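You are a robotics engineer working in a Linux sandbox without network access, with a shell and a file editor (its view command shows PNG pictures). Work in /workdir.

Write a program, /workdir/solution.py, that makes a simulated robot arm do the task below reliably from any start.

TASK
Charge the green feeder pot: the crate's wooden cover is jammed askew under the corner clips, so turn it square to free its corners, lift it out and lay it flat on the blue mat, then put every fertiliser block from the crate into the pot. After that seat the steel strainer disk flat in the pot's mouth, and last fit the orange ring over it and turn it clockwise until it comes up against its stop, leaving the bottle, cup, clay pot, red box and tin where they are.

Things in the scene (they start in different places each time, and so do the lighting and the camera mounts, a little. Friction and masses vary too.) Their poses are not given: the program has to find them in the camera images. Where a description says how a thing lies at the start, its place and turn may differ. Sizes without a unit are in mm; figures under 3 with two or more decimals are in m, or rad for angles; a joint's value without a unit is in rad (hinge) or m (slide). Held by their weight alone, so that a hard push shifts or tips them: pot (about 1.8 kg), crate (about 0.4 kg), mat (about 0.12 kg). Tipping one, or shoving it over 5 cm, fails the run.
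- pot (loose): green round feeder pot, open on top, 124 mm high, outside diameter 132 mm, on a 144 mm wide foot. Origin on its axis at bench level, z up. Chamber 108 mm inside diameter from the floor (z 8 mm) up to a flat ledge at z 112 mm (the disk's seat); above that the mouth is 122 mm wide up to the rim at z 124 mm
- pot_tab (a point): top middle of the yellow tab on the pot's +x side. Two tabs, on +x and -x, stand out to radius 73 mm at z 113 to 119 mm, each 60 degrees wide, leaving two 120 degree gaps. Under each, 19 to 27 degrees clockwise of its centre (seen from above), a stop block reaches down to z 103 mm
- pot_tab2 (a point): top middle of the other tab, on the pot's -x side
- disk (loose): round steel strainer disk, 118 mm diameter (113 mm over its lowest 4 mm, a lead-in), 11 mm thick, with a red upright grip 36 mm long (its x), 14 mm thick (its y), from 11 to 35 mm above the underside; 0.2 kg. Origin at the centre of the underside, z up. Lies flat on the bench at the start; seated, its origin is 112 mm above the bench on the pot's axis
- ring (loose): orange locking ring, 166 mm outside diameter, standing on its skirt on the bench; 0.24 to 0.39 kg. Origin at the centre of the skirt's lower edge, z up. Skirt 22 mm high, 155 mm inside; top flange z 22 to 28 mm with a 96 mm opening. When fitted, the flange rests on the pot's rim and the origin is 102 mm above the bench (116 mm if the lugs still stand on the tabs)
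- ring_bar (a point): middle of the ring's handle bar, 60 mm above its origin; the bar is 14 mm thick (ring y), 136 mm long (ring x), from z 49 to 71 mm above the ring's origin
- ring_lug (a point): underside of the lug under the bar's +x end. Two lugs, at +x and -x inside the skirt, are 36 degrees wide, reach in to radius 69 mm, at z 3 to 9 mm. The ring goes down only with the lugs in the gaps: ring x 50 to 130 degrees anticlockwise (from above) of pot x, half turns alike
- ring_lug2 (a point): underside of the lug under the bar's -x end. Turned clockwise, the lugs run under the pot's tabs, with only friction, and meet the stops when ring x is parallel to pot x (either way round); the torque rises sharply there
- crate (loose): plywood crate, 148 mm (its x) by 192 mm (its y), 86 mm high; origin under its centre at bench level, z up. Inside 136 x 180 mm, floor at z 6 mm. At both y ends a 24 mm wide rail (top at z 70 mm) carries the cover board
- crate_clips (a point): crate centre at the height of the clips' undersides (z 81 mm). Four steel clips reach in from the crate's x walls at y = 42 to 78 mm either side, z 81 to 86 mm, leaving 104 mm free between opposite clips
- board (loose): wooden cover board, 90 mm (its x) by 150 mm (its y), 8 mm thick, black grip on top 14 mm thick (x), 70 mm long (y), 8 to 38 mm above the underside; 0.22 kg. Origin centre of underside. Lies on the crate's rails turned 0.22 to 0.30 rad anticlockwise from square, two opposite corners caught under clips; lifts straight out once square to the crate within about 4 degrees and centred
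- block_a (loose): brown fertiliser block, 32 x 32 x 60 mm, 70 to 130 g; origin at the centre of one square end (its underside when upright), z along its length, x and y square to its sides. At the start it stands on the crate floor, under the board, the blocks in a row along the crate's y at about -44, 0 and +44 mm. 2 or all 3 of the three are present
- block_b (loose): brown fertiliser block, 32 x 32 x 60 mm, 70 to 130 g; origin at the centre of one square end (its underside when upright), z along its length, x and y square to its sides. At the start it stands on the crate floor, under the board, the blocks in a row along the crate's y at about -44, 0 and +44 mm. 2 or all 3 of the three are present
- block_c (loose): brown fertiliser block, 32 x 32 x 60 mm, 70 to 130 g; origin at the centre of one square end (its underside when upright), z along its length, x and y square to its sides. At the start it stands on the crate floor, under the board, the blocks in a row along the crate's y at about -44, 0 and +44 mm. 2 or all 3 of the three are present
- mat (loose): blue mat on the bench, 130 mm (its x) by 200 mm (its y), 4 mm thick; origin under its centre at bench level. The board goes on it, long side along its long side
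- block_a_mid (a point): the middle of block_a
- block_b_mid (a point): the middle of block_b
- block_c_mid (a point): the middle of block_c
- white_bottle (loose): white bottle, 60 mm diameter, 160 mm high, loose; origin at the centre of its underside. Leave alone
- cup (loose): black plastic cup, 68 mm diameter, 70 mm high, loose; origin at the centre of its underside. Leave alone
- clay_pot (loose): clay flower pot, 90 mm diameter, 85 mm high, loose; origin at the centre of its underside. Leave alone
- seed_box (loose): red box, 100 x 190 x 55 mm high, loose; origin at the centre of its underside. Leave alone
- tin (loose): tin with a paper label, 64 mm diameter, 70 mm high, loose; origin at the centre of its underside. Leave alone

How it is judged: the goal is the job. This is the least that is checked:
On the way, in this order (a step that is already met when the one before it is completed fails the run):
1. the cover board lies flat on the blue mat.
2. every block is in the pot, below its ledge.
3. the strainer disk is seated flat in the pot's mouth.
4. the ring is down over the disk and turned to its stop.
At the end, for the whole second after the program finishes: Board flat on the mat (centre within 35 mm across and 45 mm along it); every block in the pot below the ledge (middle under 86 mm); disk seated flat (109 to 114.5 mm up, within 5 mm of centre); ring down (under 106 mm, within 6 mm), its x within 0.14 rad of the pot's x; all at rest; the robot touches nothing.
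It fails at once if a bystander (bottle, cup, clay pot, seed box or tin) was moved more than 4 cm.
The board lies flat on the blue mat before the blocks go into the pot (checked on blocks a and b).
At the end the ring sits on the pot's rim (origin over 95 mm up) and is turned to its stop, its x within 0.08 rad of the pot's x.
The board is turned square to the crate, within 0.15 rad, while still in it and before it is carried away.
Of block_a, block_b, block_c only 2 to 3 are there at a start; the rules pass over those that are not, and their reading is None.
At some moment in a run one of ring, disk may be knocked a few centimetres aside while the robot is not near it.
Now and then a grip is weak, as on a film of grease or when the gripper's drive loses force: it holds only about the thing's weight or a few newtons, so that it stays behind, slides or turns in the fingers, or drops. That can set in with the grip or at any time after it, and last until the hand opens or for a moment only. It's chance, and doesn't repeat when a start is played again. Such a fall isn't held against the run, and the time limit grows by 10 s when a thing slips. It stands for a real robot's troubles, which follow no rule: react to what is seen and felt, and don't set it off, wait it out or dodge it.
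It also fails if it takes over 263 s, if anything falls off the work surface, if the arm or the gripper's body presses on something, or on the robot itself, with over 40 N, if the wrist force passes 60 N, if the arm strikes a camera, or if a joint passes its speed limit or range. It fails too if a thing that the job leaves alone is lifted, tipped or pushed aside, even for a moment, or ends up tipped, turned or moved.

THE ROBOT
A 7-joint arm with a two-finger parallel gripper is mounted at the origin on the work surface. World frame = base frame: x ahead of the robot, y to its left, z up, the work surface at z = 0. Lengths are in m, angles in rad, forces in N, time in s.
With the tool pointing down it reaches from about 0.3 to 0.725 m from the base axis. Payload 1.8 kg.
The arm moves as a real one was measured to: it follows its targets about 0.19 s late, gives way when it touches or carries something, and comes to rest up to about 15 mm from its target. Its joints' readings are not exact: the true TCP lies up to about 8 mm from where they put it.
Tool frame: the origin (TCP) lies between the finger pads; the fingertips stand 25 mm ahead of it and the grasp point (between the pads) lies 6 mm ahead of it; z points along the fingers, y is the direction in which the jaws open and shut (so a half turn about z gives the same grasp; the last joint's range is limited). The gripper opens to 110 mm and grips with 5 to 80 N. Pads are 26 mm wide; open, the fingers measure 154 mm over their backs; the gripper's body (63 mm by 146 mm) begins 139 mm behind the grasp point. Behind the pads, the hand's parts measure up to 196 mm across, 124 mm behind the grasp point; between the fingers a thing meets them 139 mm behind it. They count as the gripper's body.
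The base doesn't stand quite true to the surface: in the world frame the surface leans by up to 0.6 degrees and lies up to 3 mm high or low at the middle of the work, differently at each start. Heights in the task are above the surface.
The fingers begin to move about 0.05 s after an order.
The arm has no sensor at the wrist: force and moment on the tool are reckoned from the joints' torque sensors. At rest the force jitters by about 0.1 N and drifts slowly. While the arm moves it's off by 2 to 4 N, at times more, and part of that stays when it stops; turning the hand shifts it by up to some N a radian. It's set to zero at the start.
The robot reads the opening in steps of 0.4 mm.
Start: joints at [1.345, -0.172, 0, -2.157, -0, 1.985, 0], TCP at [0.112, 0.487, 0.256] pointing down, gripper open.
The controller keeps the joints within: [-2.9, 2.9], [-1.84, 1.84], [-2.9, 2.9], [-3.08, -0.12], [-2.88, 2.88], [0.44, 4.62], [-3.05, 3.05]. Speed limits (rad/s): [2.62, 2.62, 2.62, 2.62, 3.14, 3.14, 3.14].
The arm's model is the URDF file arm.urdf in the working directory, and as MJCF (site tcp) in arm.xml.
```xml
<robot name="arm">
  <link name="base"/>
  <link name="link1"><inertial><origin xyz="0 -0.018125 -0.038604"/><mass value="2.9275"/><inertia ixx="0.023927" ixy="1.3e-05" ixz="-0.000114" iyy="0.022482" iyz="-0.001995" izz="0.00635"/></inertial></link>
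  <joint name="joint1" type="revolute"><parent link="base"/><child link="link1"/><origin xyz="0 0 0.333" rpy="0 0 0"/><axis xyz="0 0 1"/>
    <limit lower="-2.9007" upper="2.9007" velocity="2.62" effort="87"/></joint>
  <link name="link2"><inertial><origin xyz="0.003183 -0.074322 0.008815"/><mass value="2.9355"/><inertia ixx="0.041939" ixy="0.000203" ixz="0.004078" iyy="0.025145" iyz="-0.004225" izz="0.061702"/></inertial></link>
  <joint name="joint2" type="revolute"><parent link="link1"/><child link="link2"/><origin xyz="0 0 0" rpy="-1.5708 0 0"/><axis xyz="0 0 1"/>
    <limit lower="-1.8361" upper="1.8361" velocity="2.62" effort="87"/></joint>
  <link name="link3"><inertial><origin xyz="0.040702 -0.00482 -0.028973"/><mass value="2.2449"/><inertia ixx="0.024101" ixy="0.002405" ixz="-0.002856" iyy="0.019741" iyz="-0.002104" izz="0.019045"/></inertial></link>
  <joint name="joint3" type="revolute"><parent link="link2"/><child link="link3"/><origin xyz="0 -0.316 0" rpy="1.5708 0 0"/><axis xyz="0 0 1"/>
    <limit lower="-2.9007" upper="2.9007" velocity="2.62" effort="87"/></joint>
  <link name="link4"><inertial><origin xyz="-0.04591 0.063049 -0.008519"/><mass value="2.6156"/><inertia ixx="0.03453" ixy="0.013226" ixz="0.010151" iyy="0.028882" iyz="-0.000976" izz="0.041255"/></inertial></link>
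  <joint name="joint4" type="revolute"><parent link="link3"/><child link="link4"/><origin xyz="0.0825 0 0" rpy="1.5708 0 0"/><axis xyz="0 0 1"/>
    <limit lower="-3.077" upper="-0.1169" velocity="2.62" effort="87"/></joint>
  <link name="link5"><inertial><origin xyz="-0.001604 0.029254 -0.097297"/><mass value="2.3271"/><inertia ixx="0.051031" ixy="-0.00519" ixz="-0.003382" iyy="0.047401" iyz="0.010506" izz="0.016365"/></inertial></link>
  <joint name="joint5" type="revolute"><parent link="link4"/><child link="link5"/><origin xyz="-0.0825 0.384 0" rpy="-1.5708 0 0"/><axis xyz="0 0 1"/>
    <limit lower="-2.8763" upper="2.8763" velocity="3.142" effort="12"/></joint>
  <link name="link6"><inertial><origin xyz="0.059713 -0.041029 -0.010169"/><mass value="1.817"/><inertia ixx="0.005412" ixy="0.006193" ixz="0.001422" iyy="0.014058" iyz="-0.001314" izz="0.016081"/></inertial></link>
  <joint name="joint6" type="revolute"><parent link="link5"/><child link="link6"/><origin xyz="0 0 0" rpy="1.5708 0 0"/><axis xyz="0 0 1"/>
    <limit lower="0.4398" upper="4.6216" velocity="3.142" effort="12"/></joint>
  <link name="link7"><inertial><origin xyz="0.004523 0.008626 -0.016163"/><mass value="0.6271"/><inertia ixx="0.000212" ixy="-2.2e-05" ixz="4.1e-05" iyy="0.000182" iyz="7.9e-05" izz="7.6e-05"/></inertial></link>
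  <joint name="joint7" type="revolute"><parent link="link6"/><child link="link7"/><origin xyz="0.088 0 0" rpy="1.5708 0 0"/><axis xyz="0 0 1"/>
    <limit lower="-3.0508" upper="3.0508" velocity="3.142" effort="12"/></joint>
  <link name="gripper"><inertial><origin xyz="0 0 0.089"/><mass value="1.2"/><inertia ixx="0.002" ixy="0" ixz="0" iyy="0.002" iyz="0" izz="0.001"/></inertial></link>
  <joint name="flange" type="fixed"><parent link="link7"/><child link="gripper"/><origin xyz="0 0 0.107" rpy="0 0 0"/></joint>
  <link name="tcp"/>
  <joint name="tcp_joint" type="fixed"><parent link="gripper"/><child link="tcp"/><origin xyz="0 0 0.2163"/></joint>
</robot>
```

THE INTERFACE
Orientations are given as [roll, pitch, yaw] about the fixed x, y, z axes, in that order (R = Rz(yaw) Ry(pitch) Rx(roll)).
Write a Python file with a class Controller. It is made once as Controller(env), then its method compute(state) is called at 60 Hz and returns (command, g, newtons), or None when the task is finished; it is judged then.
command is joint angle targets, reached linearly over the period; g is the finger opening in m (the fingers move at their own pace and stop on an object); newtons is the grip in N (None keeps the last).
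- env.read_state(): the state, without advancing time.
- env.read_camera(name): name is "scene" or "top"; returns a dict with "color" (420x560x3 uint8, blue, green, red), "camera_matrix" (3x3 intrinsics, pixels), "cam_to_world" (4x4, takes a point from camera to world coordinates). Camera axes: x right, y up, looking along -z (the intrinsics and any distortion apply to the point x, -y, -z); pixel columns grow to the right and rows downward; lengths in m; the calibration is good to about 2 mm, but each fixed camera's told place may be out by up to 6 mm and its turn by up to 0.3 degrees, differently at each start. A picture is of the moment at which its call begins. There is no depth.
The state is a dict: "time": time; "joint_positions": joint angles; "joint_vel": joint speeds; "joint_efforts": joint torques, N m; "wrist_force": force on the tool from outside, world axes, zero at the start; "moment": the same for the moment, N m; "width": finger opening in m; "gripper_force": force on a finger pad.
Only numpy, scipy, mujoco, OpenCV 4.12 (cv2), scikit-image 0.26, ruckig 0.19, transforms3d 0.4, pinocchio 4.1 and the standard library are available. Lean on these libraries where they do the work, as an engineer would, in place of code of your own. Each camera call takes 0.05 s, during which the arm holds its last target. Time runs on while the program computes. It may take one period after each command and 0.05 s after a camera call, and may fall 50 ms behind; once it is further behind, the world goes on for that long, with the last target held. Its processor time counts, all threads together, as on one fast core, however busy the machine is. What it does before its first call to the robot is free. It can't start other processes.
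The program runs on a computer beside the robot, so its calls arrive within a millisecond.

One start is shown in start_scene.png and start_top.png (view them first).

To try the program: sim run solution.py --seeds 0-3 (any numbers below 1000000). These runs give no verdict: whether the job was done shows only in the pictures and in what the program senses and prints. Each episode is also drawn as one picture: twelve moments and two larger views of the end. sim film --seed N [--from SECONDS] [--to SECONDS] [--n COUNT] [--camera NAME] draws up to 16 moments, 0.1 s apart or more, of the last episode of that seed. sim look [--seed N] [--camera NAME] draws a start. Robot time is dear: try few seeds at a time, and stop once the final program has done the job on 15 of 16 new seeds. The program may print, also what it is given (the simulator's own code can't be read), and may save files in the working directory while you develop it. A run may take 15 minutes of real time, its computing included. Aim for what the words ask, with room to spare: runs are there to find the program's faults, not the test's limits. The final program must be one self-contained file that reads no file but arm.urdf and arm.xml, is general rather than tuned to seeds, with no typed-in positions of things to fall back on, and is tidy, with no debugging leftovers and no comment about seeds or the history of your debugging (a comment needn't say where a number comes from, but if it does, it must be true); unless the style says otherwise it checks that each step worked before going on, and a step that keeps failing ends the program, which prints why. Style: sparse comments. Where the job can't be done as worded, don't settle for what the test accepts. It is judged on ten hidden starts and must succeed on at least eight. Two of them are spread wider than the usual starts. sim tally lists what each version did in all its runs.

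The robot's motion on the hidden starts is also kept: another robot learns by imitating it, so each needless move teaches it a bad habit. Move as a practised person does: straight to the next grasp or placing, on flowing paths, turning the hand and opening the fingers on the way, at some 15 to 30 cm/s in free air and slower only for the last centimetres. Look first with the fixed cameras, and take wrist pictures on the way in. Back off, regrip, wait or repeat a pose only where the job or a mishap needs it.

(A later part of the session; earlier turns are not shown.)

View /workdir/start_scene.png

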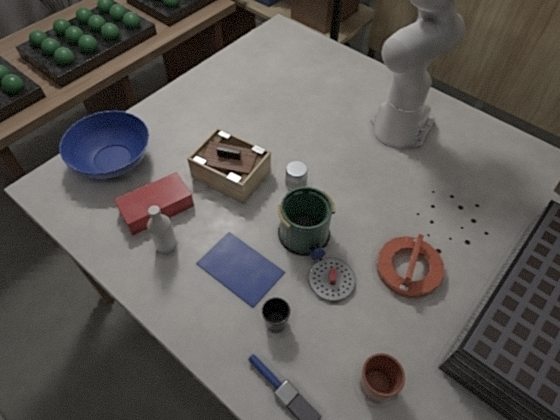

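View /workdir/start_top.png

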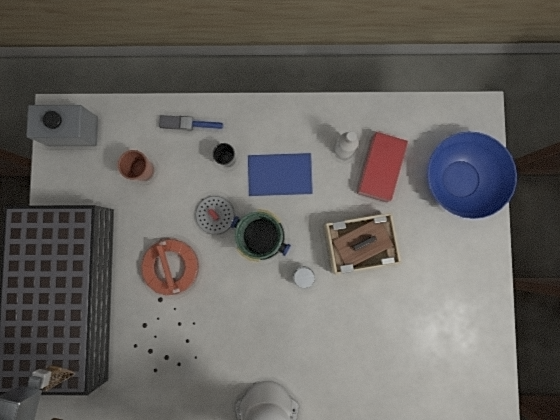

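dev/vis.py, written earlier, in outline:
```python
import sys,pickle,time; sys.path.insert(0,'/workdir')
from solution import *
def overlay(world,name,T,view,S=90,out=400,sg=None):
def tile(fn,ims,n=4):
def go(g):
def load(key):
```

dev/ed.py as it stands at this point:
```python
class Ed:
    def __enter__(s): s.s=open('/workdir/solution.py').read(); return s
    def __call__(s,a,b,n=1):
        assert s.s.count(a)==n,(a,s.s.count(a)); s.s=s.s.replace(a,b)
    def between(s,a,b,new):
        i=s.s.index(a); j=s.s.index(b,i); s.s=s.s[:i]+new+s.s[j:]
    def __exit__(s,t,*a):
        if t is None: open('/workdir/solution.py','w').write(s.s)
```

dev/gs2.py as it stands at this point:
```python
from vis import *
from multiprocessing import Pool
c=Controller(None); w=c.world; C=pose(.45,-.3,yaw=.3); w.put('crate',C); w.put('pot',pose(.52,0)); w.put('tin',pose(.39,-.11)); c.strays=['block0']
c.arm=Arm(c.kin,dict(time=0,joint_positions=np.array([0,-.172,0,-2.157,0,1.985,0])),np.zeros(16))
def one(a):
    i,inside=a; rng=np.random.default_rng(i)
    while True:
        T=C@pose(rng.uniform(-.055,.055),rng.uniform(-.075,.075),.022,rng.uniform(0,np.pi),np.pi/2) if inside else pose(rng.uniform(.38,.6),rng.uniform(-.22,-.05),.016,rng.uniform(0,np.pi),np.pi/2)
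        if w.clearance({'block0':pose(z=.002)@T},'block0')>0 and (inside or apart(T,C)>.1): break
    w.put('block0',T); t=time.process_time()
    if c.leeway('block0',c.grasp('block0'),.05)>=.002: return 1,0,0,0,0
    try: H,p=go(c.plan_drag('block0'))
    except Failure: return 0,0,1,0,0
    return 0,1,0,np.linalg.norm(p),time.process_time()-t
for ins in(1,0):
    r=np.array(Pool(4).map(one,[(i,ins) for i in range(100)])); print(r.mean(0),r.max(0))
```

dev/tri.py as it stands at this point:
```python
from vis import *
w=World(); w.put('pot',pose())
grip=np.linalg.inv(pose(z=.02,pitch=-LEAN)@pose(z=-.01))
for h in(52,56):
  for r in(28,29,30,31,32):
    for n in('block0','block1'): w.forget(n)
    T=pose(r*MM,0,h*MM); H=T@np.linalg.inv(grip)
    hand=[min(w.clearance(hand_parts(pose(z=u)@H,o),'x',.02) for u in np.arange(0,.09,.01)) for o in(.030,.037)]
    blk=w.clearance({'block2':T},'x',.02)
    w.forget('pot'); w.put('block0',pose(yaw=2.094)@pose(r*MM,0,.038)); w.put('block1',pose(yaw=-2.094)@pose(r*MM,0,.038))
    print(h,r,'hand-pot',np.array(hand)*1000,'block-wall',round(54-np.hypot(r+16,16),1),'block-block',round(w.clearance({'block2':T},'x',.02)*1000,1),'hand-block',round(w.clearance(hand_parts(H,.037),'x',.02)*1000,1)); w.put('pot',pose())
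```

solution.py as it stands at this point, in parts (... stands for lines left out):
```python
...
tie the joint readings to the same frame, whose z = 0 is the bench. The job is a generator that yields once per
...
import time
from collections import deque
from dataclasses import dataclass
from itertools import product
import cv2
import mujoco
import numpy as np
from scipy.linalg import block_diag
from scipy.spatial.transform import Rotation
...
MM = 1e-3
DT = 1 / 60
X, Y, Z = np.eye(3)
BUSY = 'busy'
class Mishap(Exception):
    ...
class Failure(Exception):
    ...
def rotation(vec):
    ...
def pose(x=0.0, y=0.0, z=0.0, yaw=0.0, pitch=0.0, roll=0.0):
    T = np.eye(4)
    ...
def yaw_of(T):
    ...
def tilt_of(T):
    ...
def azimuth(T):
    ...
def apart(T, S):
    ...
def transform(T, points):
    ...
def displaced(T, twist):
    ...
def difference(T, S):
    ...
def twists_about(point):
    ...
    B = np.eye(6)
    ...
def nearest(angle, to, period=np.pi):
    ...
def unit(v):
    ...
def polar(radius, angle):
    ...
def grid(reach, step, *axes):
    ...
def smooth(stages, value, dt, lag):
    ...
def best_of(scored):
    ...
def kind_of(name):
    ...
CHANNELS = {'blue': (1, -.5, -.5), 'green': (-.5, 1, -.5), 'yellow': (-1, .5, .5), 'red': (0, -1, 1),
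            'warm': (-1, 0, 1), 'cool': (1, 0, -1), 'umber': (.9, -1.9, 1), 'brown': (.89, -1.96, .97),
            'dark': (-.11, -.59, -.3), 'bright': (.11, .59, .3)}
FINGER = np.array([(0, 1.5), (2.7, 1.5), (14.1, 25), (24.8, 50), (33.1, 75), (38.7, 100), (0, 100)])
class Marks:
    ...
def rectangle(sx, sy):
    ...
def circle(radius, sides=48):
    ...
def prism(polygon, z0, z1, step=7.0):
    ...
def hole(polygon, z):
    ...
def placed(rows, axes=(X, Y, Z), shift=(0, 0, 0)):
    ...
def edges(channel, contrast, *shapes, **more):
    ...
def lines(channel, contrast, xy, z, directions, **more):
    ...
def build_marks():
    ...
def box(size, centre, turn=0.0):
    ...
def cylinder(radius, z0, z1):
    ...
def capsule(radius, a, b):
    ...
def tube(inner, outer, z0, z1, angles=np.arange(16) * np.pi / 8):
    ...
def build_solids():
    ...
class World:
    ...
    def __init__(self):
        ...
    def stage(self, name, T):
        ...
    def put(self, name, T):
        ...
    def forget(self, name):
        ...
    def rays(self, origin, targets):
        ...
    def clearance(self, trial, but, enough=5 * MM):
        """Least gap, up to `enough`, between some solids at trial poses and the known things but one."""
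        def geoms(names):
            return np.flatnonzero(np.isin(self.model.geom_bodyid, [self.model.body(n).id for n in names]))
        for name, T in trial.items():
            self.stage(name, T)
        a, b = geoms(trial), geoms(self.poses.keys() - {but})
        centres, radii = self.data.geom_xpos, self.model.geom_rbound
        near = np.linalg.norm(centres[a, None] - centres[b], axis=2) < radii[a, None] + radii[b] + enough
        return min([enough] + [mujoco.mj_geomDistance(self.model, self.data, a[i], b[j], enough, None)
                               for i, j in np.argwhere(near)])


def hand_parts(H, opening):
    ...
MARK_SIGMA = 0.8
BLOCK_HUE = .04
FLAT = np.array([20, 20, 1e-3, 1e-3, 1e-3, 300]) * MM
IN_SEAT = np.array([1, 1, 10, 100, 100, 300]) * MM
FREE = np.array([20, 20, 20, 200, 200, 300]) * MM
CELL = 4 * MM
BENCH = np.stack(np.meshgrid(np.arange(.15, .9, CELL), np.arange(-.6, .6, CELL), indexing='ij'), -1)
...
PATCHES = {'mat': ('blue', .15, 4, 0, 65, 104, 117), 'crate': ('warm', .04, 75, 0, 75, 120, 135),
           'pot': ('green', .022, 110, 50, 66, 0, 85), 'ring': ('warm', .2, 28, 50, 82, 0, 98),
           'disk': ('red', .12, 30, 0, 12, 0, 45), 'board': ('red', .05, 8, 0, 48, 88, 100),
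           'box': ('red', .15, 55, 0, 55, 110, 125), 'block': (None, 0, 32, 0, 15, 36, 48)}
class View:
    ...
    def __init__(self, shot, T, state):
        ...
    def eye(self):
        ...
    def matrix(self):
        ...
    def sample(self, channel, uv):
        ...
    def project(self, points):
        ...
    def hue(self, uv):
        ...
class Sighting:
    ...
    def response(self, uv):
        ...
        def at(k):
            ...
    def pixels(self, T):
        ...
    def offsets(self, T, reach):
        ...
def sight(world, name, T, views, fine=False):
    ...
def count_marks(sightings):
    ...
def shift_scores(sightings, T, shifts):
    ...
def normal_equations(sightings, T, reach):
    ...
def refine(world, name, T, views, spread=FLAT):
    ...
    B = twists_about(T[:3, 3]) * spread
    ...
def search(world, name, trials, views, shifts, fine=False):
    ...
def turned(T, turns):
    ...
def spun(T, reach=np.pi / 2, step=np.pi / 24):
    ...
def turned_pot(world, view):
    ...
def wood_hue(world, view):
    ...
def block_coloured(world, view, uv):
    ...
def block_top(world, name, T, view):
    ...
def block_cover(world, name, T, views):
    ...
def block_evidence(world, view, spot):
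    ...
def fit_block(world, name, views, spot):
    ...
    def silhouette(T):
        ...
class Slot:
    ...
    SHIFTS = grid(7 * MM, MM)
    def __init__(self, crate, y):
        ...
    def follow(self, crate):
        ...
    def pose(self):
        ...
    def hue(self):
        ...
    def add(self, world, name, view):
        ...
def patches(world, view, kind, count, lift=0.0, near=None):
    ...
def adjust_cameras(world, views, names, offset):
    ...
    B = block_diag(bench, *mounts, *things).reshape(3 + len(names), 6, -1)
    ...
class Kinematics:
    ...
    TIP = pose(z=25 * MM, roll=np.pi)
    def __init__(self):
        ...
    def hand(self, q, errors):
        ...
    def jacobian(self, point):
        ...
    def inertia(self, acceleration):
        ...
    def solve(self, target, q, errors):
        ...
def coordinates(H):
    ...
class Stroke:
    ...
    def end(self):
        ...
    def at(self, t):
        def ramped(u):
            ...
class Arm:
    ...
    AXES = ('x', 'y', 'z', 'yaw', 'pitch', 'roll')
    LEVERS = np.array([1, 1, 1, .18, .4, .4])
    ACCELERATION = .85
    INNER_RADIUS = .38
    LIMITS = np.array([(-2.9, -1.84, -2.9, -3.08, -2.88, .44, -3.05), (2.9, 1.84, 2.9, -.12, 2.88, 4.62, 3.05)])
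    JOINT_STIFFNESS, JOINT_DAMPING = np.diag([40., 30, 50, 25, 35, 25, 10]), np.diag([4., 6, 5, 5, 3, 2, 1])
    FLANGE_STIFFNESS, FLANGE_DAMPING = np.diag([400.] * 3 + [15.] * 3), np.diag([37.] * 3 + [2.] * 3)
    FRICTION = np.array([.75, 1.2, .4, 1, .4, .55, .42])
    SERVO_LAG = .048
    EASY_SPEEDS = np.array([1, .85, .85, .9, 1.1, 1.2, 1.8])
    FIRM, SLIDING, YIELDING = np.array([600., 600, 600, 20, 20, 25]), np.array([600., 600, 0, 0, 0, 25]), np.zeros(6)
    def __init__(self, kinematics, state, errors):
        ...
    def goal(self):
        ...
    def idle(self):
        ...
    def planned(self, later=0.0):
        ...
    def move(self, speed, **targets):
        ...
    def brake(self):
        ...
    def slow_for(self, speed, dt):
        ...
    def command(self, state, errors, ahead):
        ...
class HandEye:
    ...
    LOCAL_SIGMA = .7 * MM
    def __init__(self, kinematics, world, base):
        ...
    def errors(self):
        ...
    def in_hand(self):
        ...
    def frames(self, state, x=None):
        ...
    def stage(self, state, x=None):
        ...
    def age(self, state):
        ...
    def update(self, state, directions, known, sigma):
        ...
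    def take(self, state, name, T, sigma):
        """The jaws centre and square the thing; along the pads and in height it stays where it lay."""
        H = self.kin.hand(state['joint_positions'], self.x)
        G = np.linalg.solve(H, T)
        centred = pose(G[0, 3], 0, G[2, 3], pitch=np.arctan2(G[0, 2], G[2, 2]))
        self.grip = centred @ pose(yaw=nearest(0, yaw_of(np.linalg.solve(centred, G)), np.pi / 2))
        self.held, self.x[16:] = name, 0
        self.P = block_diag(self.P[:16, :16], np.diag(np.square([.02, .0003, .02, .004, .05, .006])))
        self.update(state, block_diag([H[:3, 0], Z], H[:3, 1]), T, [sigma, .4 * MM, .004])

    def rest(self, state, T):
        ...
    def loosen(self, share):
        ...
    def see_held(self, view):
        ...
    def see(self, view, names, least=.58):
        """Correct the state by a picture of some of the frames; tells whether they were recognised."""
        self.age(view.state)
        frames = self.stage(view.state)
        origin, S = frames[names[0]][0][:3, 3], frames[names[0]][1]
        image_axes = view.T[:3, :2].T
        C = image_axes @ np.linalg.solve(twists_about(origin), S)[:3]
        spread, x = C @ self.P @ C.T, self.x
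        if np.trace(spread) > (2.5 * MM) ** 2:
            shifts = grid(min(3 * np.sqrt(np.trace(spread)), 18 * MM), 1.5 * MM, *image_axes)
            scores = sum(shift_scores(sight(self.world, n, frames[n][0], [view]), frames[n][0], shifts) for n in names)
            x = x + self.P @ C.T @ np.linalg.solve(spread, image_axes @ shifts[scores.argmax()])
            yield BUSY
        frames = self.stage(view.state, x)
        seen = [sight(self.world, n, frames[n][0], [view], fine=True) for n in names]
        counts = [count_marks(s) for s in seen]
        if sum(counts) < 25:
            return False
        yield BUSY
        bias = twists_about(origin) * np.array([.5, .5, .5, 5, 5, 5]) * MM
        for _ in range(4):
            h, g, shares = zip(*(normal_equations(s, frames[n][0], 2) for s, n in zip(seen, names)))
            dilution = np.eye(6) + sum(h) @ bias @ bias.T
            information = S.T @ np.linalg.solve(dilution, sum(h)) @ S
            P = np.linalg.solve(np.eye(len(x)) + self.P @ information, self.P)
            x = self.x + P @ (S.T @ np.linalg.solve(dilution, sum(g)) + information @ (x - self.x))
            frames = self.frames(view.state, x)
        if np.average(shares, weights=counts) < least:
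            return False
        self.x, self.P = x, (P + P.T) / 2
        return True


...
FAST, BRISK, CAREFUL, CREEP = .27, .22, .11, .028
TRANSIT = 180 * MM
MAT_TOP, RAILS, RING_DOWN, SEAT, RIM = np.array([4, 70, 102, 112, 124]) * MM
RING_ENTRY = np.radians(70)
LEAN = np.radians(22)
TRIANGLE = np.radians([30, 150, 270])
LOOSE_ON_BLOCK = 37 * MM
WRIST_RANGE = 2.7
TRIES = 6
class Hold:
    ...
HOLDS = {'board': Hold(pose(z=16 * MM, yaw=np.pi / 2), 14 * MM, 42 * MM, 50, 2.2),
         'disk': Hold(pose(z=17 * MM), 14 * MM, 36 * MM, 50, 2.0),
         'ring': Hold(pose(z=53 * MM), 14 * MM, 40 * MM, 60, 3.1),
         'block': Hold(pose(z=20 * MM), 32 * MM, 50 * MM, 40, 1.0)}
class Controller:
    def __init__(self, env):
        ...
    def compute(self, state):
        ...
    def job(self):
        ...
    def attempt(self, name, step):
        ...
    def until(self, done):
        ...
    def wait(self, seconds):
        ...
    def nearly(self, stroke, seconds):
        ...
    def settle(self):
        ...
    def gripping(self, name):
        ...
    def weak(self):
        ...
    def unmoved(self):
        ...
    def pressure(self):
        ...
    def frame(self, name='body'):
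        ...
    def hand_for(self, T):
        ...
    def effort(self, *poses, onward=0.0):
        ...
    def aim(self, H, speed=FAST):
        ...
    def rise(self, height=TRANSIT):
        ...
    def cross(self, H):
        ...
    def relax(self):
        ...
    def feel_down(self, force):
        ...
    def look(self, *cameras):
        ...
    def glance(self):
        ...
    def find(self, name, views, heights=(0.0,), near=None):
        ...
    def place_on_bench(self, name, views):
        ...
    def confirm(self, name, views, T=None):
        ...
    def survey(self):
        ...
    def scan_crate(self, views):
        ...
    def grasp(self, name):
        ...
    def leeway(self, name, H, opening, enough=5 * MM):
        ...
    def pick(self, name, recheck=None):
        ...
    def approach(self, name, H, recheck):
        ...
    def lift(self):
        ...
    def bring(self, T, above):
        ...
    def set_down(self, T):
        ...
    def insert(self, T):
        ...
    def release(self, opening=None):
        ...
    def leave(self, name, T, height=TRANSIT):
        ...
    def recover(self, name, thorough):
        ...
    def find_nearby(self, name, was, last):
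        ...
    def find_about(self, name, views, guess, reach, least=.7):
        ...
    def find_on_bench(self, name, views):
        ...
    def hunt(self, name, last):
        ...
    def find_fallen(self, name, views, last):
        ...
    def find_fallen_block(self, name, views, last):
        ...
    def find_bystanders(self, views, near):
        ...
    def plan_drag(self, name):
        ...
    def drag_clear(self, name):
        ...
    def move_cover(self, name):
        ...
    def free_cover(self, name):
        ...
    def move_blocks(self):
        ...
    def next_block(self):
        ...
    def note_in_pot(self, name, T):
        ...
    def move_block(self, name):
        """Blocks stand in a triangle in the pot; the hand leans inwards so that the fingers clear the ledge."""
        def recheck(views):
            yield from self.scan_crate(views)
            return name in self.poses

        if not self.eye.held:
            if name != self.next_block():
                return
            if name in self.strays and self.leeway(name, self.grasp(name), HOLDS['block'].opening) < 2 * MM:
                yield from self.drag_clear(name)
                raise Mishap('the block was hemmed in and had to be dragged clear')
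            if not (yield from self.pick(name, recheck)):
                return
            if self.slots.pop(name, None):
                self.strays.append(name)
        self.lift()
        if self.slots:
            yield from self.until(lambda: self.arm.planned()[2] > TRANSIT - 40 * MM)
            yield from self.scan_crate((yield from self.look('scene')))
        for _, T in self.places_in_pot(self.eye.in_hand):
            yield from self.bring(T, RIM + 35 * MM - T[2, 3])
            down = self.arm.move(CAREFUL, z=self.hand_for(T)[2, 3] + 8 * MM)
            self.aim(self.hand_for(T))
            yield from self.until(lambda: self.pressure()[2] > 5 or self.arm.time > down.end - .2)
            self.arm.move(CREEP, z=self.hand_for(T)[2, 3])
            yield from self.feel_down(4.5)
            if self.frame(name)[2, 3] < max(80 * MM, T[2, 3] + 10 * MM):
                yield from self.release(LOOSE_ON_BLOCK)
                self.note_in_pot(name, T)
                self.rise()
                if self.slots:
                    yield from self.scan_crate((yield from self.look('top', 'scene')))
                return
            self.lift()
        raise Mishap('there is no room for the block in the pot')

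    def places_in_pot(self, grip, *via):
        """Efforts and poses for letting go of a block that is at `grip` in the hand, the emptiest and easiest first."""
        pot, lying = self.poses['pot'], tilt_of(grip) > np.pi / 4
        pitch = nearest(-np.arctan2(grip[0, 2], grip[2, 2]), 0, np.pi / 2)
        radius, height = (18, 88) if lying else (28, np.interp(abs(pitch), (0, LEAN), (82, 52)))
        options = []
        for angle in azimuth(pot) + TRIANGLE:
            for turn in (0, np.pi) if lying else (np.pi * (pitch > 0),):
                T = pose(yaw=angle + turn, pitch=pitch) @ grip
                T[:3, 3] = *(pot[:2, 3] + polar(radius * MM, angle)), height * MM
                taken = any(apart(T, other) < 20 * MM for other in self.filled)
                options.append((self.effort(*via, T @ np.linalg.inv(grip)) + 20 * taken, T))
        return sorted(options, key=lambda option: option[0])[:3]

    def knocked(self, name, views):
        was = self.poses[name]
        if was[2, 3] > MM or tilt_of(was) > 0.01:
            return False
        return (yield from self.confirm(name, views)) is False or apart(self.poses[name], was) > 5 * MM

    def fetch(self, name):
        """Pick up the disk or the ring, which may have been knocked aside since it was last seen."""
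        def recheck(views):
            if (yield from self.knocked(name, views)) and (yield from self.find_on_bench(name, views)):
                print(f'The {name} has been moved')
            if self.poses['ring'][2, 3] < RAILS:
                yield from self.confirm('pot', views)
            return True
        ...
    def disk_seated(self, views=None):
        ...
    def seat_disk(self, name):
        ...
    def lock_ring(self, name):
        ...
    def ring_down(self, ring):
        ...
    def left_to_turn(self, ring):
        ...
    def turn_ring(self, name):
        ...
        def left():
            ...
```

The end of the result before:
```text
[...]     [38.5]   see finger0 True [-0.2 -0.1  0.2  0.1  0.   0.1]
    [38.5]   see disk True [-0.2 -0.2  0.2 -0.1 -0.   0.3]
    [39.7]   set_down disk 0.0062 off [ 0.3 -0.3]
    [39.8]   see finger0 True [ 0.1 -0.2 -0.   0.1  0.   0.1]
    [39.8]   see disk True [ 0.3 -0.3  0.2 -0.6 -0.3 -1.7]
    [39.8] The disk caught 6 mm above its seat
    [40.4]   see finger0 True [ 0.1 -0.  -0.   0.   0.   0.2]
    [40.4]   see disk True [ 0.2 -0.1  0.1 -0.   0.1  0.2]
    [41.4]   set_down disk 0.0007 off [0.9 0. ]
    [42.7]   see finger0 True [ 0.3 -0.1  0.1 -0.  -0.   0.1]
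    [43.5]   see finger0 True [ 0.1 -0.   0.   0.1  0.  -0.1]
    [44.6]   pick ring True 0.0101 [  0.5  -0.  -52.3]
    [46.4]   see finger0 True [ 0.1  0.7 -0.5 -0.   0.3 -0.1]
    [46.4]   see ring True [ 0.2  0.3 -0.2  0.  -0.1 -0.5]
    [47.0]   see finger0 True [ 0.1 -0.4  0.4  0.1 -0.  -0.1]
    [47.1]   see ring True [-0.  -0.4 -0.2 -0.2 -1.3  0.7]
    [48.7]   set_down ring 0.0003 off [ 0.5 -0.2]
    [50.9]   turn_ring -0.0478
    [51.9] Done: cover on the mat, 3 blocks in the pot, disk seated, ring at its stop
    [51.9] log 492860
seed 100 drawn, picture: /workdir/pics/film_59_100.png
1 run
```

```bash
cd /workdir && python - <<'E'
import sys; sys.path.insert(0,'dev')
from vis import *
R=load('492860'); w=World(); P=R['V'][2]['poses']['pot']; print(P[:3,3],azimuth(P))
for l in R['L']:
    if 39.35<l['time']<39.85 or 40.95<l['time']<41.45:
        if round(l['time']*60)%2==0 or np.abs(l['wrist_force']).max()>5: print(round(l['time'],2),(l['hand'][:3,3]-P[:3,3])*1000,l['hand'][:2,2]*1000,l['wrist_force'],l['moment'])
ims=[]
for v in R['V']:
    t=v['state']['time']; restore(w,v if v['eye'] else R['V'][2]); Pp=(v['poses'] if v['eye'] else R['V'][2]['poses'])['pot']; sg=sight(w,'pot',Pp,[v['view']],True)
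    if count_marks(sg)>60 and (t<1 or t>10):
        T,sh=go(refine(w,'pot',Pp,[v['view']])); print(round(t,1),v['cam'],'belief',(Pp-P)[:2,3]*1000,'seen',(T-P)[:2,3]*1000,round(sh,2),count_marks(sg))
        if t<1 or 33.5<t<35.5: ims.append(overlay(w,'pot',Pp,v['view'],100,600))
    if 42<t<44:
        T,sh=go(refine(w,'disk',v['poses']['disk'],[v['view']])); print('    disk',(T-P)[:2,3]*1000)
tile('/tmp/o.png',ims[:3],3)
E
```

View /tmp/o.png

```text
[ 0.5   -0.026  0.   ] -0.05220351014776412
39.37 [  0.489  -0.949 137.599] [-0.175  4.88 ] [-3.269  2.505 -0.753] [ 0.149  0.183 -0.159]
39.4 [  0.414  -0.87  136.645] [-0.131  4.879] [-2.72   1.187 -0.899] [ 0.085  0.155 -0.119]
39.43 [  0.365  -0.798 135.728] [-0.072  4.875] [-4.167  1.762  0.775] [ 0.121  0.318 -0.169]
39.47 [  0.438  -0.694 135.067] [-0.251  4.89 ] [-3.806  1.595  2.153] [ 0.138  0.331 -0.16 ]
39.5 [  0.603  -0.546 134.693] [-0.636  4.918] [-4.341  2.535  3.11 ] [ 0.118  0.467 -0.187]
39.53 [  0.661  -0.424 134.48 ] [-0.802  4.944] [-3.977  1.579  2.522] [ 0.004  0.475 -0.152]
39.57 [  0.643  -0.369 134.291] [-0.945  4.953] [-4.202  1.884  3.014] [ 0.088  0.516 -0.17 ]
39.6 [  0.604  -0.347 134.028] [-1.218  4.962] [-4.787  2.451  3.949] [ 0.275  0.544 -0.183]
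39.62 [  0.607  -0.318 133.875] [-1.463  4.972] [-5.115  2.958  3.948] [ 0.362  0.557 -0.185]
39.63 [  0.651  -0.269 133.768] [-1.768  4.996] [-5.801  2.817  3.261] [ 0.339  0.59  -0.227]
39.65 [  0.692  -0.198 133.763] [-1.902  5.008] [-5.511  2.255  2.664] [ 0.095  0.656 -0.222]
39.67 [  0.698  -0.153 133.772] [-1.92   5.012] [-5.514  1.989  2.07 ] [ 0.104  0.598 -0.22 ]
39.68 [  0.701  -0.129 133.782] [-1.938  5.018] [-5.408  1.908  2.651] [ 0.125  0.65  -0.219]
39.7 [  0.745  -0.119 133.754] [-1.941  5.017] [-5.043  2.215  2.998] [ 0.148  0.559 -0.188]
39.77 [  0.816  -0.303 133.758] [-1.913  4.919] [-5.277  2.16   2.629] [ 0.157  0.524 -0.199]
39.78 [  0.85   -0.624 133.683] [-2.04  5.1 ] [-5.278  2.328  2.521] [ 0.155  0.544 -0.199]
39.8 [  0.851  -0.627 133.682] [-2.04   5.099] [-5.412  2.517  2.579] [ 0.161  0.553 -0.209]
39.82 [  0.851  -0.624 133.683] [-2.042  5.099] [-5.364  2.548  2.541] [ 0.165  0.549 -0.198]
39.83 [  0.848  -0.627 133.679] [-2.032  5.099] [-5.26   2.515  2.527] [ 0.173  0.535 -0.204]
40.97 [  0.198   0.116 135.609] [0.669 2.509] [-0.567  1.551 -1.077] [ 0.104  0.014 -0.039]
41.0 [  0.216   0.148 134.688] [0.703 2.398] [-1.173  1.305 -0.771] [ 0.066  0.054 -0.055]
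41.03 [  0.193   0.186 133.754] [0.787 2.27 ] [-0.647  1.096  0.295] [ 0.035  0.032 -0.022]
41.07 [  0.157   0.21  132.811] [0.85  2.172] [-1.682  0.756 -0.377] [ 0.037  0.1   -0.069]
41.1 [  0.13    0.23  131.867] [0.857 2.112] [-2.303  1.57  -0.704] [ 0.08   0.136 -0.096]
41.13 [  0.111   0.234 130.924] [0.839 2.094] [-2.709  1.808 -0.377] [ 0.1    0.149 -0.124]
41.17 [  0.094   0.241 129.985] [0.827 2.079] [-2.507  1.669  0.137] [ 0.035  0.154 -0.106]
41.2 [  0.092   0.248 129.058] [0.801 2.044] [-2.879  1.398 -0.294] [ 0.053  0.168 -0.121]
41.23 [  0.125   0.259 128.175] [0.711 2.008] [-3.191  1.156  0.77 ] [ 0.032  0.226 -0.136]
41.25 [  0.196   0.264 127.861] [0.549 1.993] [-4.59   1.447  6.087] [ 0.115  0.813 -0.13 ]
41.27 [  0.231   0.268 127.758] [0.512 1.974] [-3.799  1.684  5.099] [ 0.087  0.651 -0.127]
41.3 [  0.452   0.276 127.804] [-0.125  1.939] [-2.82   1.553  1.045] [ 0.127  0.28  -0.111]
41.33 [  0.691   0.281 127.761] [-0.868  1.901] [-3.11   1.908  2.49 ] [ 0.146  0.432 -0.109]
41.37 [  0.912   0.286 127.696] [-1.692  1.9  ] [-4.568  2.072  4.241] [ 0.211  0.628 -0.128]
41.4 [  1.185   0.279 127.801] [-2.54   1.936] [-2.828  2.308  0.941] [ 0.189  0.257 -0.117]
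41.43 [  1.18    0.289 127.697] [-2.701  1.772] [-3.308  1.626 -0.341] [ 0.098  0.241 -0.146]
0.0 top belief [0. 0.] seen [ 0.624 -0.098] 0.6 106
0.1 scene belief [0. 0.] seen [-0.481 -0.122] 0.65 115
10.6 scene belief [0. 0.] seen [-0.308  0.075] 0.71 92
10.7 scene belief [0. 0.] seen [-0.296  0.016] 0.72 98
11.1 scene belief [0. 0.] seen [-0.391  0.08 ] 0.66 115
11.9 scene belief [0. 0.] seen [-0.302  0.141] 0.66 115
12.8 scene belief [0. 0.] seen [-0.343  0.186] 0.69 115
15.7 scene belief [0. 0.] seen [-0.32   0.081] 0.66 115
16.6 scene belief [0. 0.] seen [-0.299  0.087] 0.69 115
19.1 scene belief [0. 0.] seen [0.026 0.157] 0.68 90
20.2 scene belief [0. 0.] seen [-0.327  0.073] 0.69 115
21.1 scene belief [0. 0.] seen [-0.263  0.148] 0.67 115
22.9 scene belief [0. 0.] seen [-0.363  0.236] 0.65 115
23.7 scene belief [0. 0.] seen [-0.394  0.107] 0.67 115
26.2 scene belief [0. 0.] seen [-0.491  0.009] 0.7 97
27.1 scene belief [0. 0.] seen [-0.343  0.122] 0.72 105
27.9 scene belief [0. 0.] seen [-0.459  0.225] 0.65 115
30.5 scene belief [0. 0.] seen [-0.404  0.201] 0.68 115
33.0 scene belief [0. 0.] seen [-0.196  0.12 ] 0.69 92
34.1 scene belief [0. 0.] seen [-0.177  0.129] 0.66 108
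35.1 scene belief [0. 0.] seen [-0.112  0.198] 0.64 115
37.8 scene belief [0. 0.] seen [-0.215  0.208] 0.68 115
38.4 scene belief [0. 0.] seen [-0.064  0.154] 0.72 84
39.7 scene belief [0. 0.] seen [-0.155 -0.816] 0.57 95
40.3 scene belief [0. 0.] seen [0.078 0.067] 0.68 82
41.9 scene belief [0. 0.] seen [-0.026 -0.396] 0.56 99
42.0 scene belief [0. 0.] seen [-0.083 -0.447] 0.55 100
42.6 scene belief [0. 0.] seen [-0.044 -0.44 ] 0.54 100
    disk [ 0.681 -1.285]
43.5 scene belief [0. 0.] seen [ 0.196 -0.241] 0.53 115
    disk [ 0.777 -1.277]
46.3 scene belief [0. 0.] seen [-0.049 -0.095] 0.54 70
47.0 scene belief [0. 0.] seen [ 0.101 -0.3  ] 0.54 82
```

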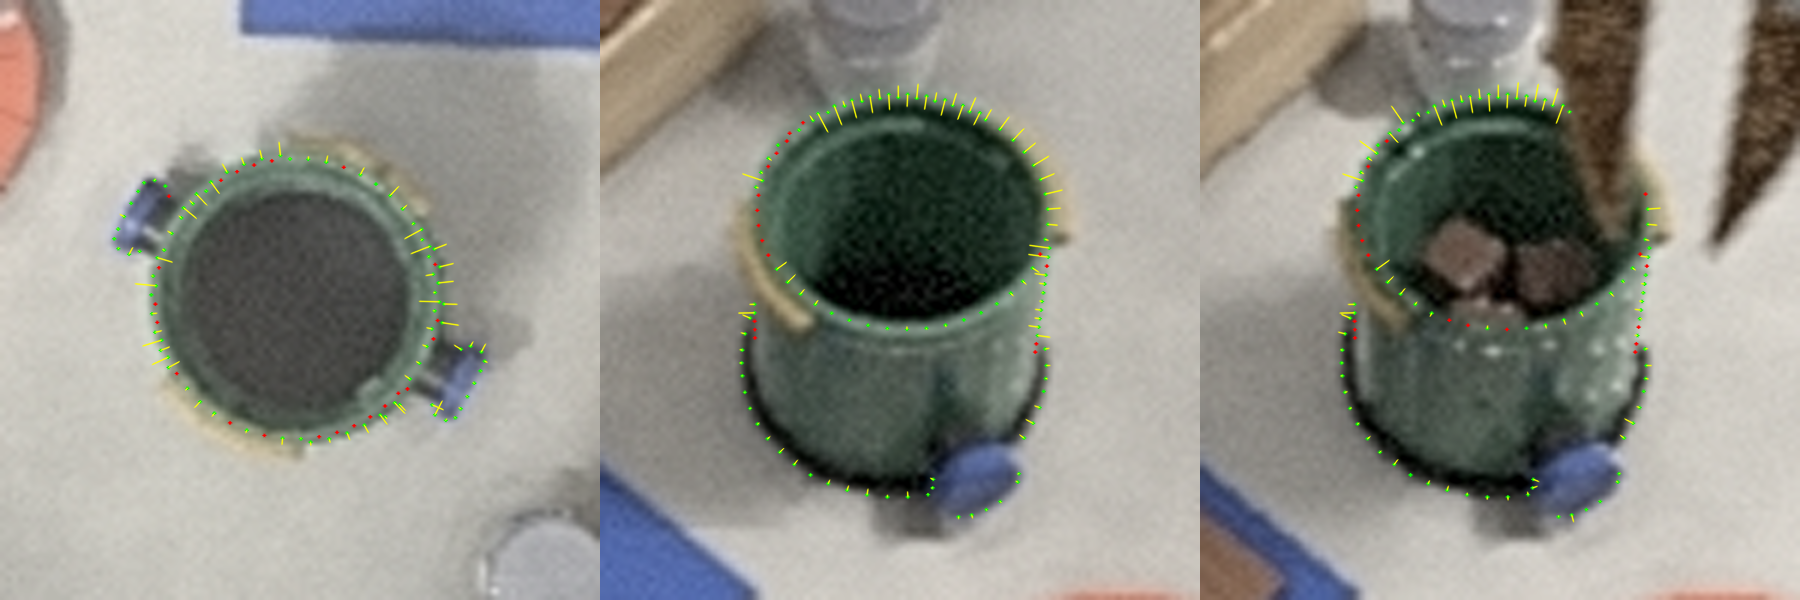

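```bash
cd /workdir && cat > dev/db.py <<'E'
from vis import *
w=World()
for key in sys.argv[1:]:
    R=load(key); P=R['V'][2]['poses']['pot']; cam=unit((R['cams']['scene']-P)[:2,3]); print(key,'cam dir',cam)
    for i,v in enumerate(R['V'][2:-1],2):
        if v['cam']!='scene': continue
        e=restore(w,v); V=v['view']
        if e.held=='disk':
            go(e.see(V,['finger0','finger1','body'])); T0=e.stage(V.state)['disk'][0]; go(e.see(V,['disk'])); T=e.stage(V.state)['disk'][0]
            S,sh=go(refine(w,'disk',T,[V])); print(f"  {V.state['time']:.1f} z {T[2,3]*1000:.0f} hand-only",(T0-P)[:2,3]*1000,'kf',(T-P)[:2,3]*1000,'vis',(S-P)[:2,3]*1000,round(sh,2),'tilt',T[:2,2]*1000)
        elif abs(v['poses']['disk'][2,3]-.112)<.003 and v['poses']['ring'][2,3]<.01 and not e.held:
            S,sh=go(refine(w,'disk',pose(*P[:2,3],.112,yaw_of(v['poses']['disk'])),[V])); last=(S-P)[:2,3]*1000
    print('  seated',last)
E
python dev/db.py 492860 493713 475057 474609 449272 493318; python - <<'E'
import sys; sys.path.insert(0,'/workdir/dev')
from vis import *
import solution as S
w=World(); w.put('pot',pose()); f=mujoco.mj_geomDistance; log=[]
def g(*a): d=f(*a); log.append(d); return d
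S.mujoco.mj_geomDistance=g
grip=np.linalg.inv(pose(z=.02,pitch=-LEAN)@pose(z=-.01))
for u in np.arange(0,.09,.01): w.clearance(hand_parts(pose(.028,0,.052+u)@np.linalg.inv(grip),.03),'x',.02)
a=np.array(log); print(len(a),(a==0).sum(),np.sort(a)[:12]*1000, mujoco.__version__)
E
```

```text
492860 cam dir [0.803 0.596]
  37.8 z 183 hand-only [-42.466 172.521] kf [-42.317 173.044] vis [-42.554 174.701] 0.88 tilt [1.45  3.448]
  38.4 z 178 hand-only [-1.964 11.368] kf [-2.115 11.162] vis [-2.563 10.539] 0.92 tilt [-3.931  4.867]
  39.7 z 118 hand-only [ 0.376 -0.406] kf [ 0.599 -0.625] vis [ 1.126 -2.028] 0.91 tilt [-2.592  4.882]
  40.3 z 130 hand-only [ 0.174 -0.866] kf [ 0.325 -0.959] vis [ 0.752 -1.612] 0.91 tilt [-0.645  4.987]
  seated [ 0.777 -1.277]
493713 cam dir [0.828 0.56 ]
  44.1 z 181 hand-only [ 84.186 147.709] kf [ 83.919 147.714] vis [ 83.711 147.65 ] 0.92 tilt [5.615 5.182]
  44.8 z 177 hand-only [5.297 9.523] kf [5.197 9.418] vis [4.845 9.156] 0.95 tilt [8.573 4.766]
  seated [-1.569  1.111]
475057 cam dir [0.813 0.582]
  54.3 z 182 hand-only [ 15.827 175.585] kf [ 15.289 175.305] vis [ 14.791 174.915] 0.94 tilt [5.18 3.06]
  59.2 z 160 hand-only [  8.571 134.288] kf [  8.122 134.032] vis [  7.7 133.6] 0.93 tilt [-0.892 -0.029]
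  59.8 z 179 hand-only [ 0.358 12.277] kf [ 0.327 12.182] vis [ 0.155 11.892] 0.95 tilt [1.528 0.367]
  seated [ 0.183 -0.856]
474609 cam dir [0.775 0.632]
  34.4 z 180 hand-only [ 60.289 164.989] kf [ 59.943 165.408] vis [ 59.665 165.724] 0.95 tilt [8.822 5.084]
  35.1 z 169 hand-only [0.793 3.823] kf [0.864 3.909] vis [1.138 4.104] 0.95 tilt [1.075 1.953]
  seated [ 1.314 -0.767]
449272 cam dir [0.848 0.529]
  32.0 z 183 hand-only [-53.95  164.669] kf [-54.082 165.325] vis [-54.397 166.04 ] 0.94 tilt [0.277 4.05 ]
  32.8 z 169 hand-only [-0.305  1.311] kf [-0.435  1.414] vis [-0.728  1.622] 0.91 tilt [-2.786  5.005]
  seated [ 1.114 -0.542]
493318 cam dir [0.79  0.614]
  33.6 z 180 hand-only [ 50.802 160.684] kf [ 51.013 161.535] vis [ 51.229 162.219] 0.94 tilt [3.592 2.665]
  34.4 z 169 hand-only [0.569 3.541] kf [0.414 3.513] vis [-0.013  3.395] 0.94 tilt [6.668 3.991]
  seated [ 0.769 -0.563]
552 7 [0.    0.    0.    0.    0.    0.    0.    4.448 4.448 5.947 5.947 5.947] 3.10.0
```

```bash
cd /workdir && cp solution.py dev/sol_v15.py && python - <<'E'
import sys; sys.path.insert(0,'dev')
from ed import Ed
with Ed() as r:
    r("""        return min([enough] + [mujoco.mj_geomDistance(self.model, self.data, a[i], b[j], enough, None)
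                               for i, j in np.argwhere(near)])""","""        gaps = [mujoco.mj_geomDistance(self.model, self.data, a[i], b[j], enough, None) for i, j in np.argwhere(near)]
        return min([enough] + [gap for gap in gaps if gap != 0])  # MuJoCo gives exactly 0 for some separate boxes""")
    r("""        bias = twists_about(origin) * np.array([.5, .5, .5, 5, 5, 5]) * MM""","""        bias = twists_about(origin) * np.repeat([.2 if names == ['disk'] else .5, 5], 3) * MM""")
    r("np.square([.02, .0003, .02, .004, .05, .006])","np.square([.02, .0005, .02, .004, .05, .006])")
    r.between("        for _, T in self.places_in_pot(self.eye.in_hand):","    def knocked(",'''        for _, T in self.places_in_pot(self.eye.in_hand):
            yield from self.bring(T, RIM + 35 * MM - T[2, 3])
            if (yield from self.lower_block(name, T)):
                yield from self.release(LOOSE_ON_BLOCK)
                self.note_in_pot(name, T)
                self.rise()
                if self.slots:
                    yield from self.scan_crate((yield from self.look('top', 'scene')))
                return
            self.lift()
        raise Mishap('there is no room for the block in the pot')

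    def lower_block(self, name, T):
        """Lower the block to pose T, easing past any block that it lands on; tells whether it got low enough."""
        out = unit((T - self.poses['pot'])[:3, 3] * (1, 1, 0))
        self.aim(self.hand_for(T))
        for side in (0, 1, -1):
            if side:
                print('The block landed on another')
                self.arm.gains = Arm.FIRM
                self.arm.move(.06, z=self.frame()[2, 3] + 8 * MM)
                self.aim(self.hand_for(pose(*(2 * out + 3 * side * np.cross(Z, out)) * MM) @ T))
                yield from self.settle()
            down = self.arm.move(CAREFUL, z=self.hand_for(T)[2, 3] + 8 * MM)
            yield from self.until(lambda: self.pressure()[2] > 5 or self.arm.time > down.end - .2)
            self.arm.move(CREEP, z=self.hand_for(T)[2, 3])
            yield from self.feel_down(4.5)
            if self.frame(name)[2, 3] < max(80 * MM, T[2, 3] + 10 * MM):
                return True
        return False

    def places_in_pot(self, grip, *via):
        """Efforts and poses for letting go of a block that is at `grip` in the hand: the free places, easiest first."""
        pot, lying = self.poses['pot'], tilt_of(grip) > np.pi / 4
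        pitch = nearest(-np.arctan2(grip[0, 2], grip[2, 2]), 0, np.pi / 2)
        radius, height = (19, 88) if lying else (30, np.interp(abs(pitch), (0, LEAN), (82, 54)))
        options = []
        for angle, turn in product(azimuth(pot) + TRIANGLE, (0, np.pi) if lying else (np.pi * (pitch > 0),)):
            T = pose(yaw=angle + turn, pitch=pitch) @ grip
            T[:3, 3] = *(pot[:2, 3] + polar(radius * MM, angle)), height * MM
            if all(apart(T, other) > 15 * MM for other in self.filled):
                options.append((self.effort(*via, T @ np.linalg.inv(grip)), T))
        return sorted(options, key=lambda option: option[0])[:3]

''')
E
sed -i 's/for h in(52,56)/for h in(52,54,56)/' dev/tri.py; python dev/tri.py; python dev/db.py 492860 449272; python dev/kin.py | sed -n 5,8p; python dev/gs2.py
```

```text
52 28 hand-pot [4.448 1.759] block-wall 7.2 block-block 4.8 hand-block 8.2
52 29 hand-pot [4.092 1.481] block-wall 6.2 block-block 6.5 hand-block 9.6
52 30 hand-pot [3.743 1.203] block-wall 5.3 block-block 8.2 hand-block 10.9
52 31 hand-pot [3.184 0.925] block-wall 4.4 block-block 10.0 hand-block 12.3
52 32 hand-pot [2.26  0.644] block-wall 3.4 block-block 11.7 hand-block 13.7
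54 28 hand-pot [5.488 3.134] block-wall 7.2 block-block 4.8 hand-block 8.9
54 29 hand-pot [5.032 2.765] block-wall 6.2 block-block 6.5 hand-block 10.3
54 30 hand-pot [4.108 2.058] block-wall 5.3 block-block 8.2 hand-block 11.7
54 31 hand-pot [3.184 1.351] block-wall 4.4 block-block 10.0 hand-block 13.1
54 32 hand-pot [2.26  0.644] block-wall 3.4 block-block 11.7 hand-block 14.5
56 28 hand-pot [5.947 3.472] block-wall 7.2 block-block 4.8 hand-block 9.7
56 29 hand-pot [5.032 2.765] block-wall 6.2 block-block 6.5 hand-block 11.1
56 30 hand-pot [4.108 2.058] block-wall 5.3 block-block 8.2 hand-block 12.4
56 31 hand-pot [3.184 1.351] block-wall 4.4 block-block 10.0 hand-block 13.8
56 32 hand-pot [2.26  0.644] block-wall 3.4 block-block 11.7 hand-block 15.2
492860 cam dir [0.803 0.596]
  37.8 z 183 hand-only [-42.466 172.521] kf [-42.281 173.226] vis [-42.569 174.695] 0.88 tilt [1.492 3.358]
  38.4 z 178 hand-only [-1.964 11.368] kf [-2.17  11.063] vis [-2.513 10.593] 0.92 tilt [-4.002  4.909]
  39.7 z 118 hand-only [ 0.376 -0.406] kf [ 0.67  -0.707] vis [ 1.174 -1.998] 0.92 tilt [-2.673  4.91 ]
  40.3 z 130 hand-only [ 0.174 -0.866] kf [ 0.394 -1.013] vis [ 0.774 -1.597] 0.91 tilt [-0.677  5.027]
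  seated [ 0.777 -1.277]
449272 cam dir [0.848 0.529]
  32.0 z 183 hand-only [-53.95  164.669] kf [-54.187 165.578] vis [-54.369 166.049] 0.94 tilt [0.334 3.894]
  32.8 z 169 hand-only [-0.305  1.311] kf [-0.497  1.464] vis [-0.719  1.621] 0.91 tilt [-2.818  4.973]
  seated [ 1.114 -0.542]
[0.17  0.76  0.07  0.03  0.224] [1.    1.    1.    0.073 0.449]
[0.58  0.42  0.    0.018 0.131] [1.    1.    0.    0.077 0.507]
multiprocessing.pool.RemoteTraceback: 
"""
Traceback (most recent call last):
  File "/workdir/dev/kin.py", line 32, in one
    n=f'block{k}'; t=time.process_time(); H=c.grasp(n); cpu=max(cpu,time.process_time()-t); clear=min(clear,c.world.clearance(H,.05,n,.005)); goto(H); g=np.linalg.solve(H,c.poses[n]); e,T=c.places_in_pot(g)[0]; top=max(top,e+100*(tilt_of(H)<.1)); goto(T@np.linalg.inv(g)); c.filled.append(T); c.world.forget(n)
                                                                                                            ~~~~~~~~~~~~~~~~~^^^^^^^^^^^^^^
TypeError: World.clearance() takes from 3 to 4 positional arguments but 5 were given
"""

The above exception was the direct cause of the following exception:

Traceback (most recent call last):
  File "/workdir/dev/kin.py", line 36, in <module>
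    r=np.array(Pool(4).map(one,[(s,off,k) for s in range(24) for k in(None,s%3)])); print(off,r.mean(0),r.min(0),r.max(0),sep='\n   ')
               ~~~~~~~~~~~^^^^^^^^^^^^^^^^^^^^^^^^^^^^^^^^^^^^^^^^^^^^^^^^^^^^^^^
TypeError: World.clearance() takes from 3 to 4 positional arguments but 5 were given
```

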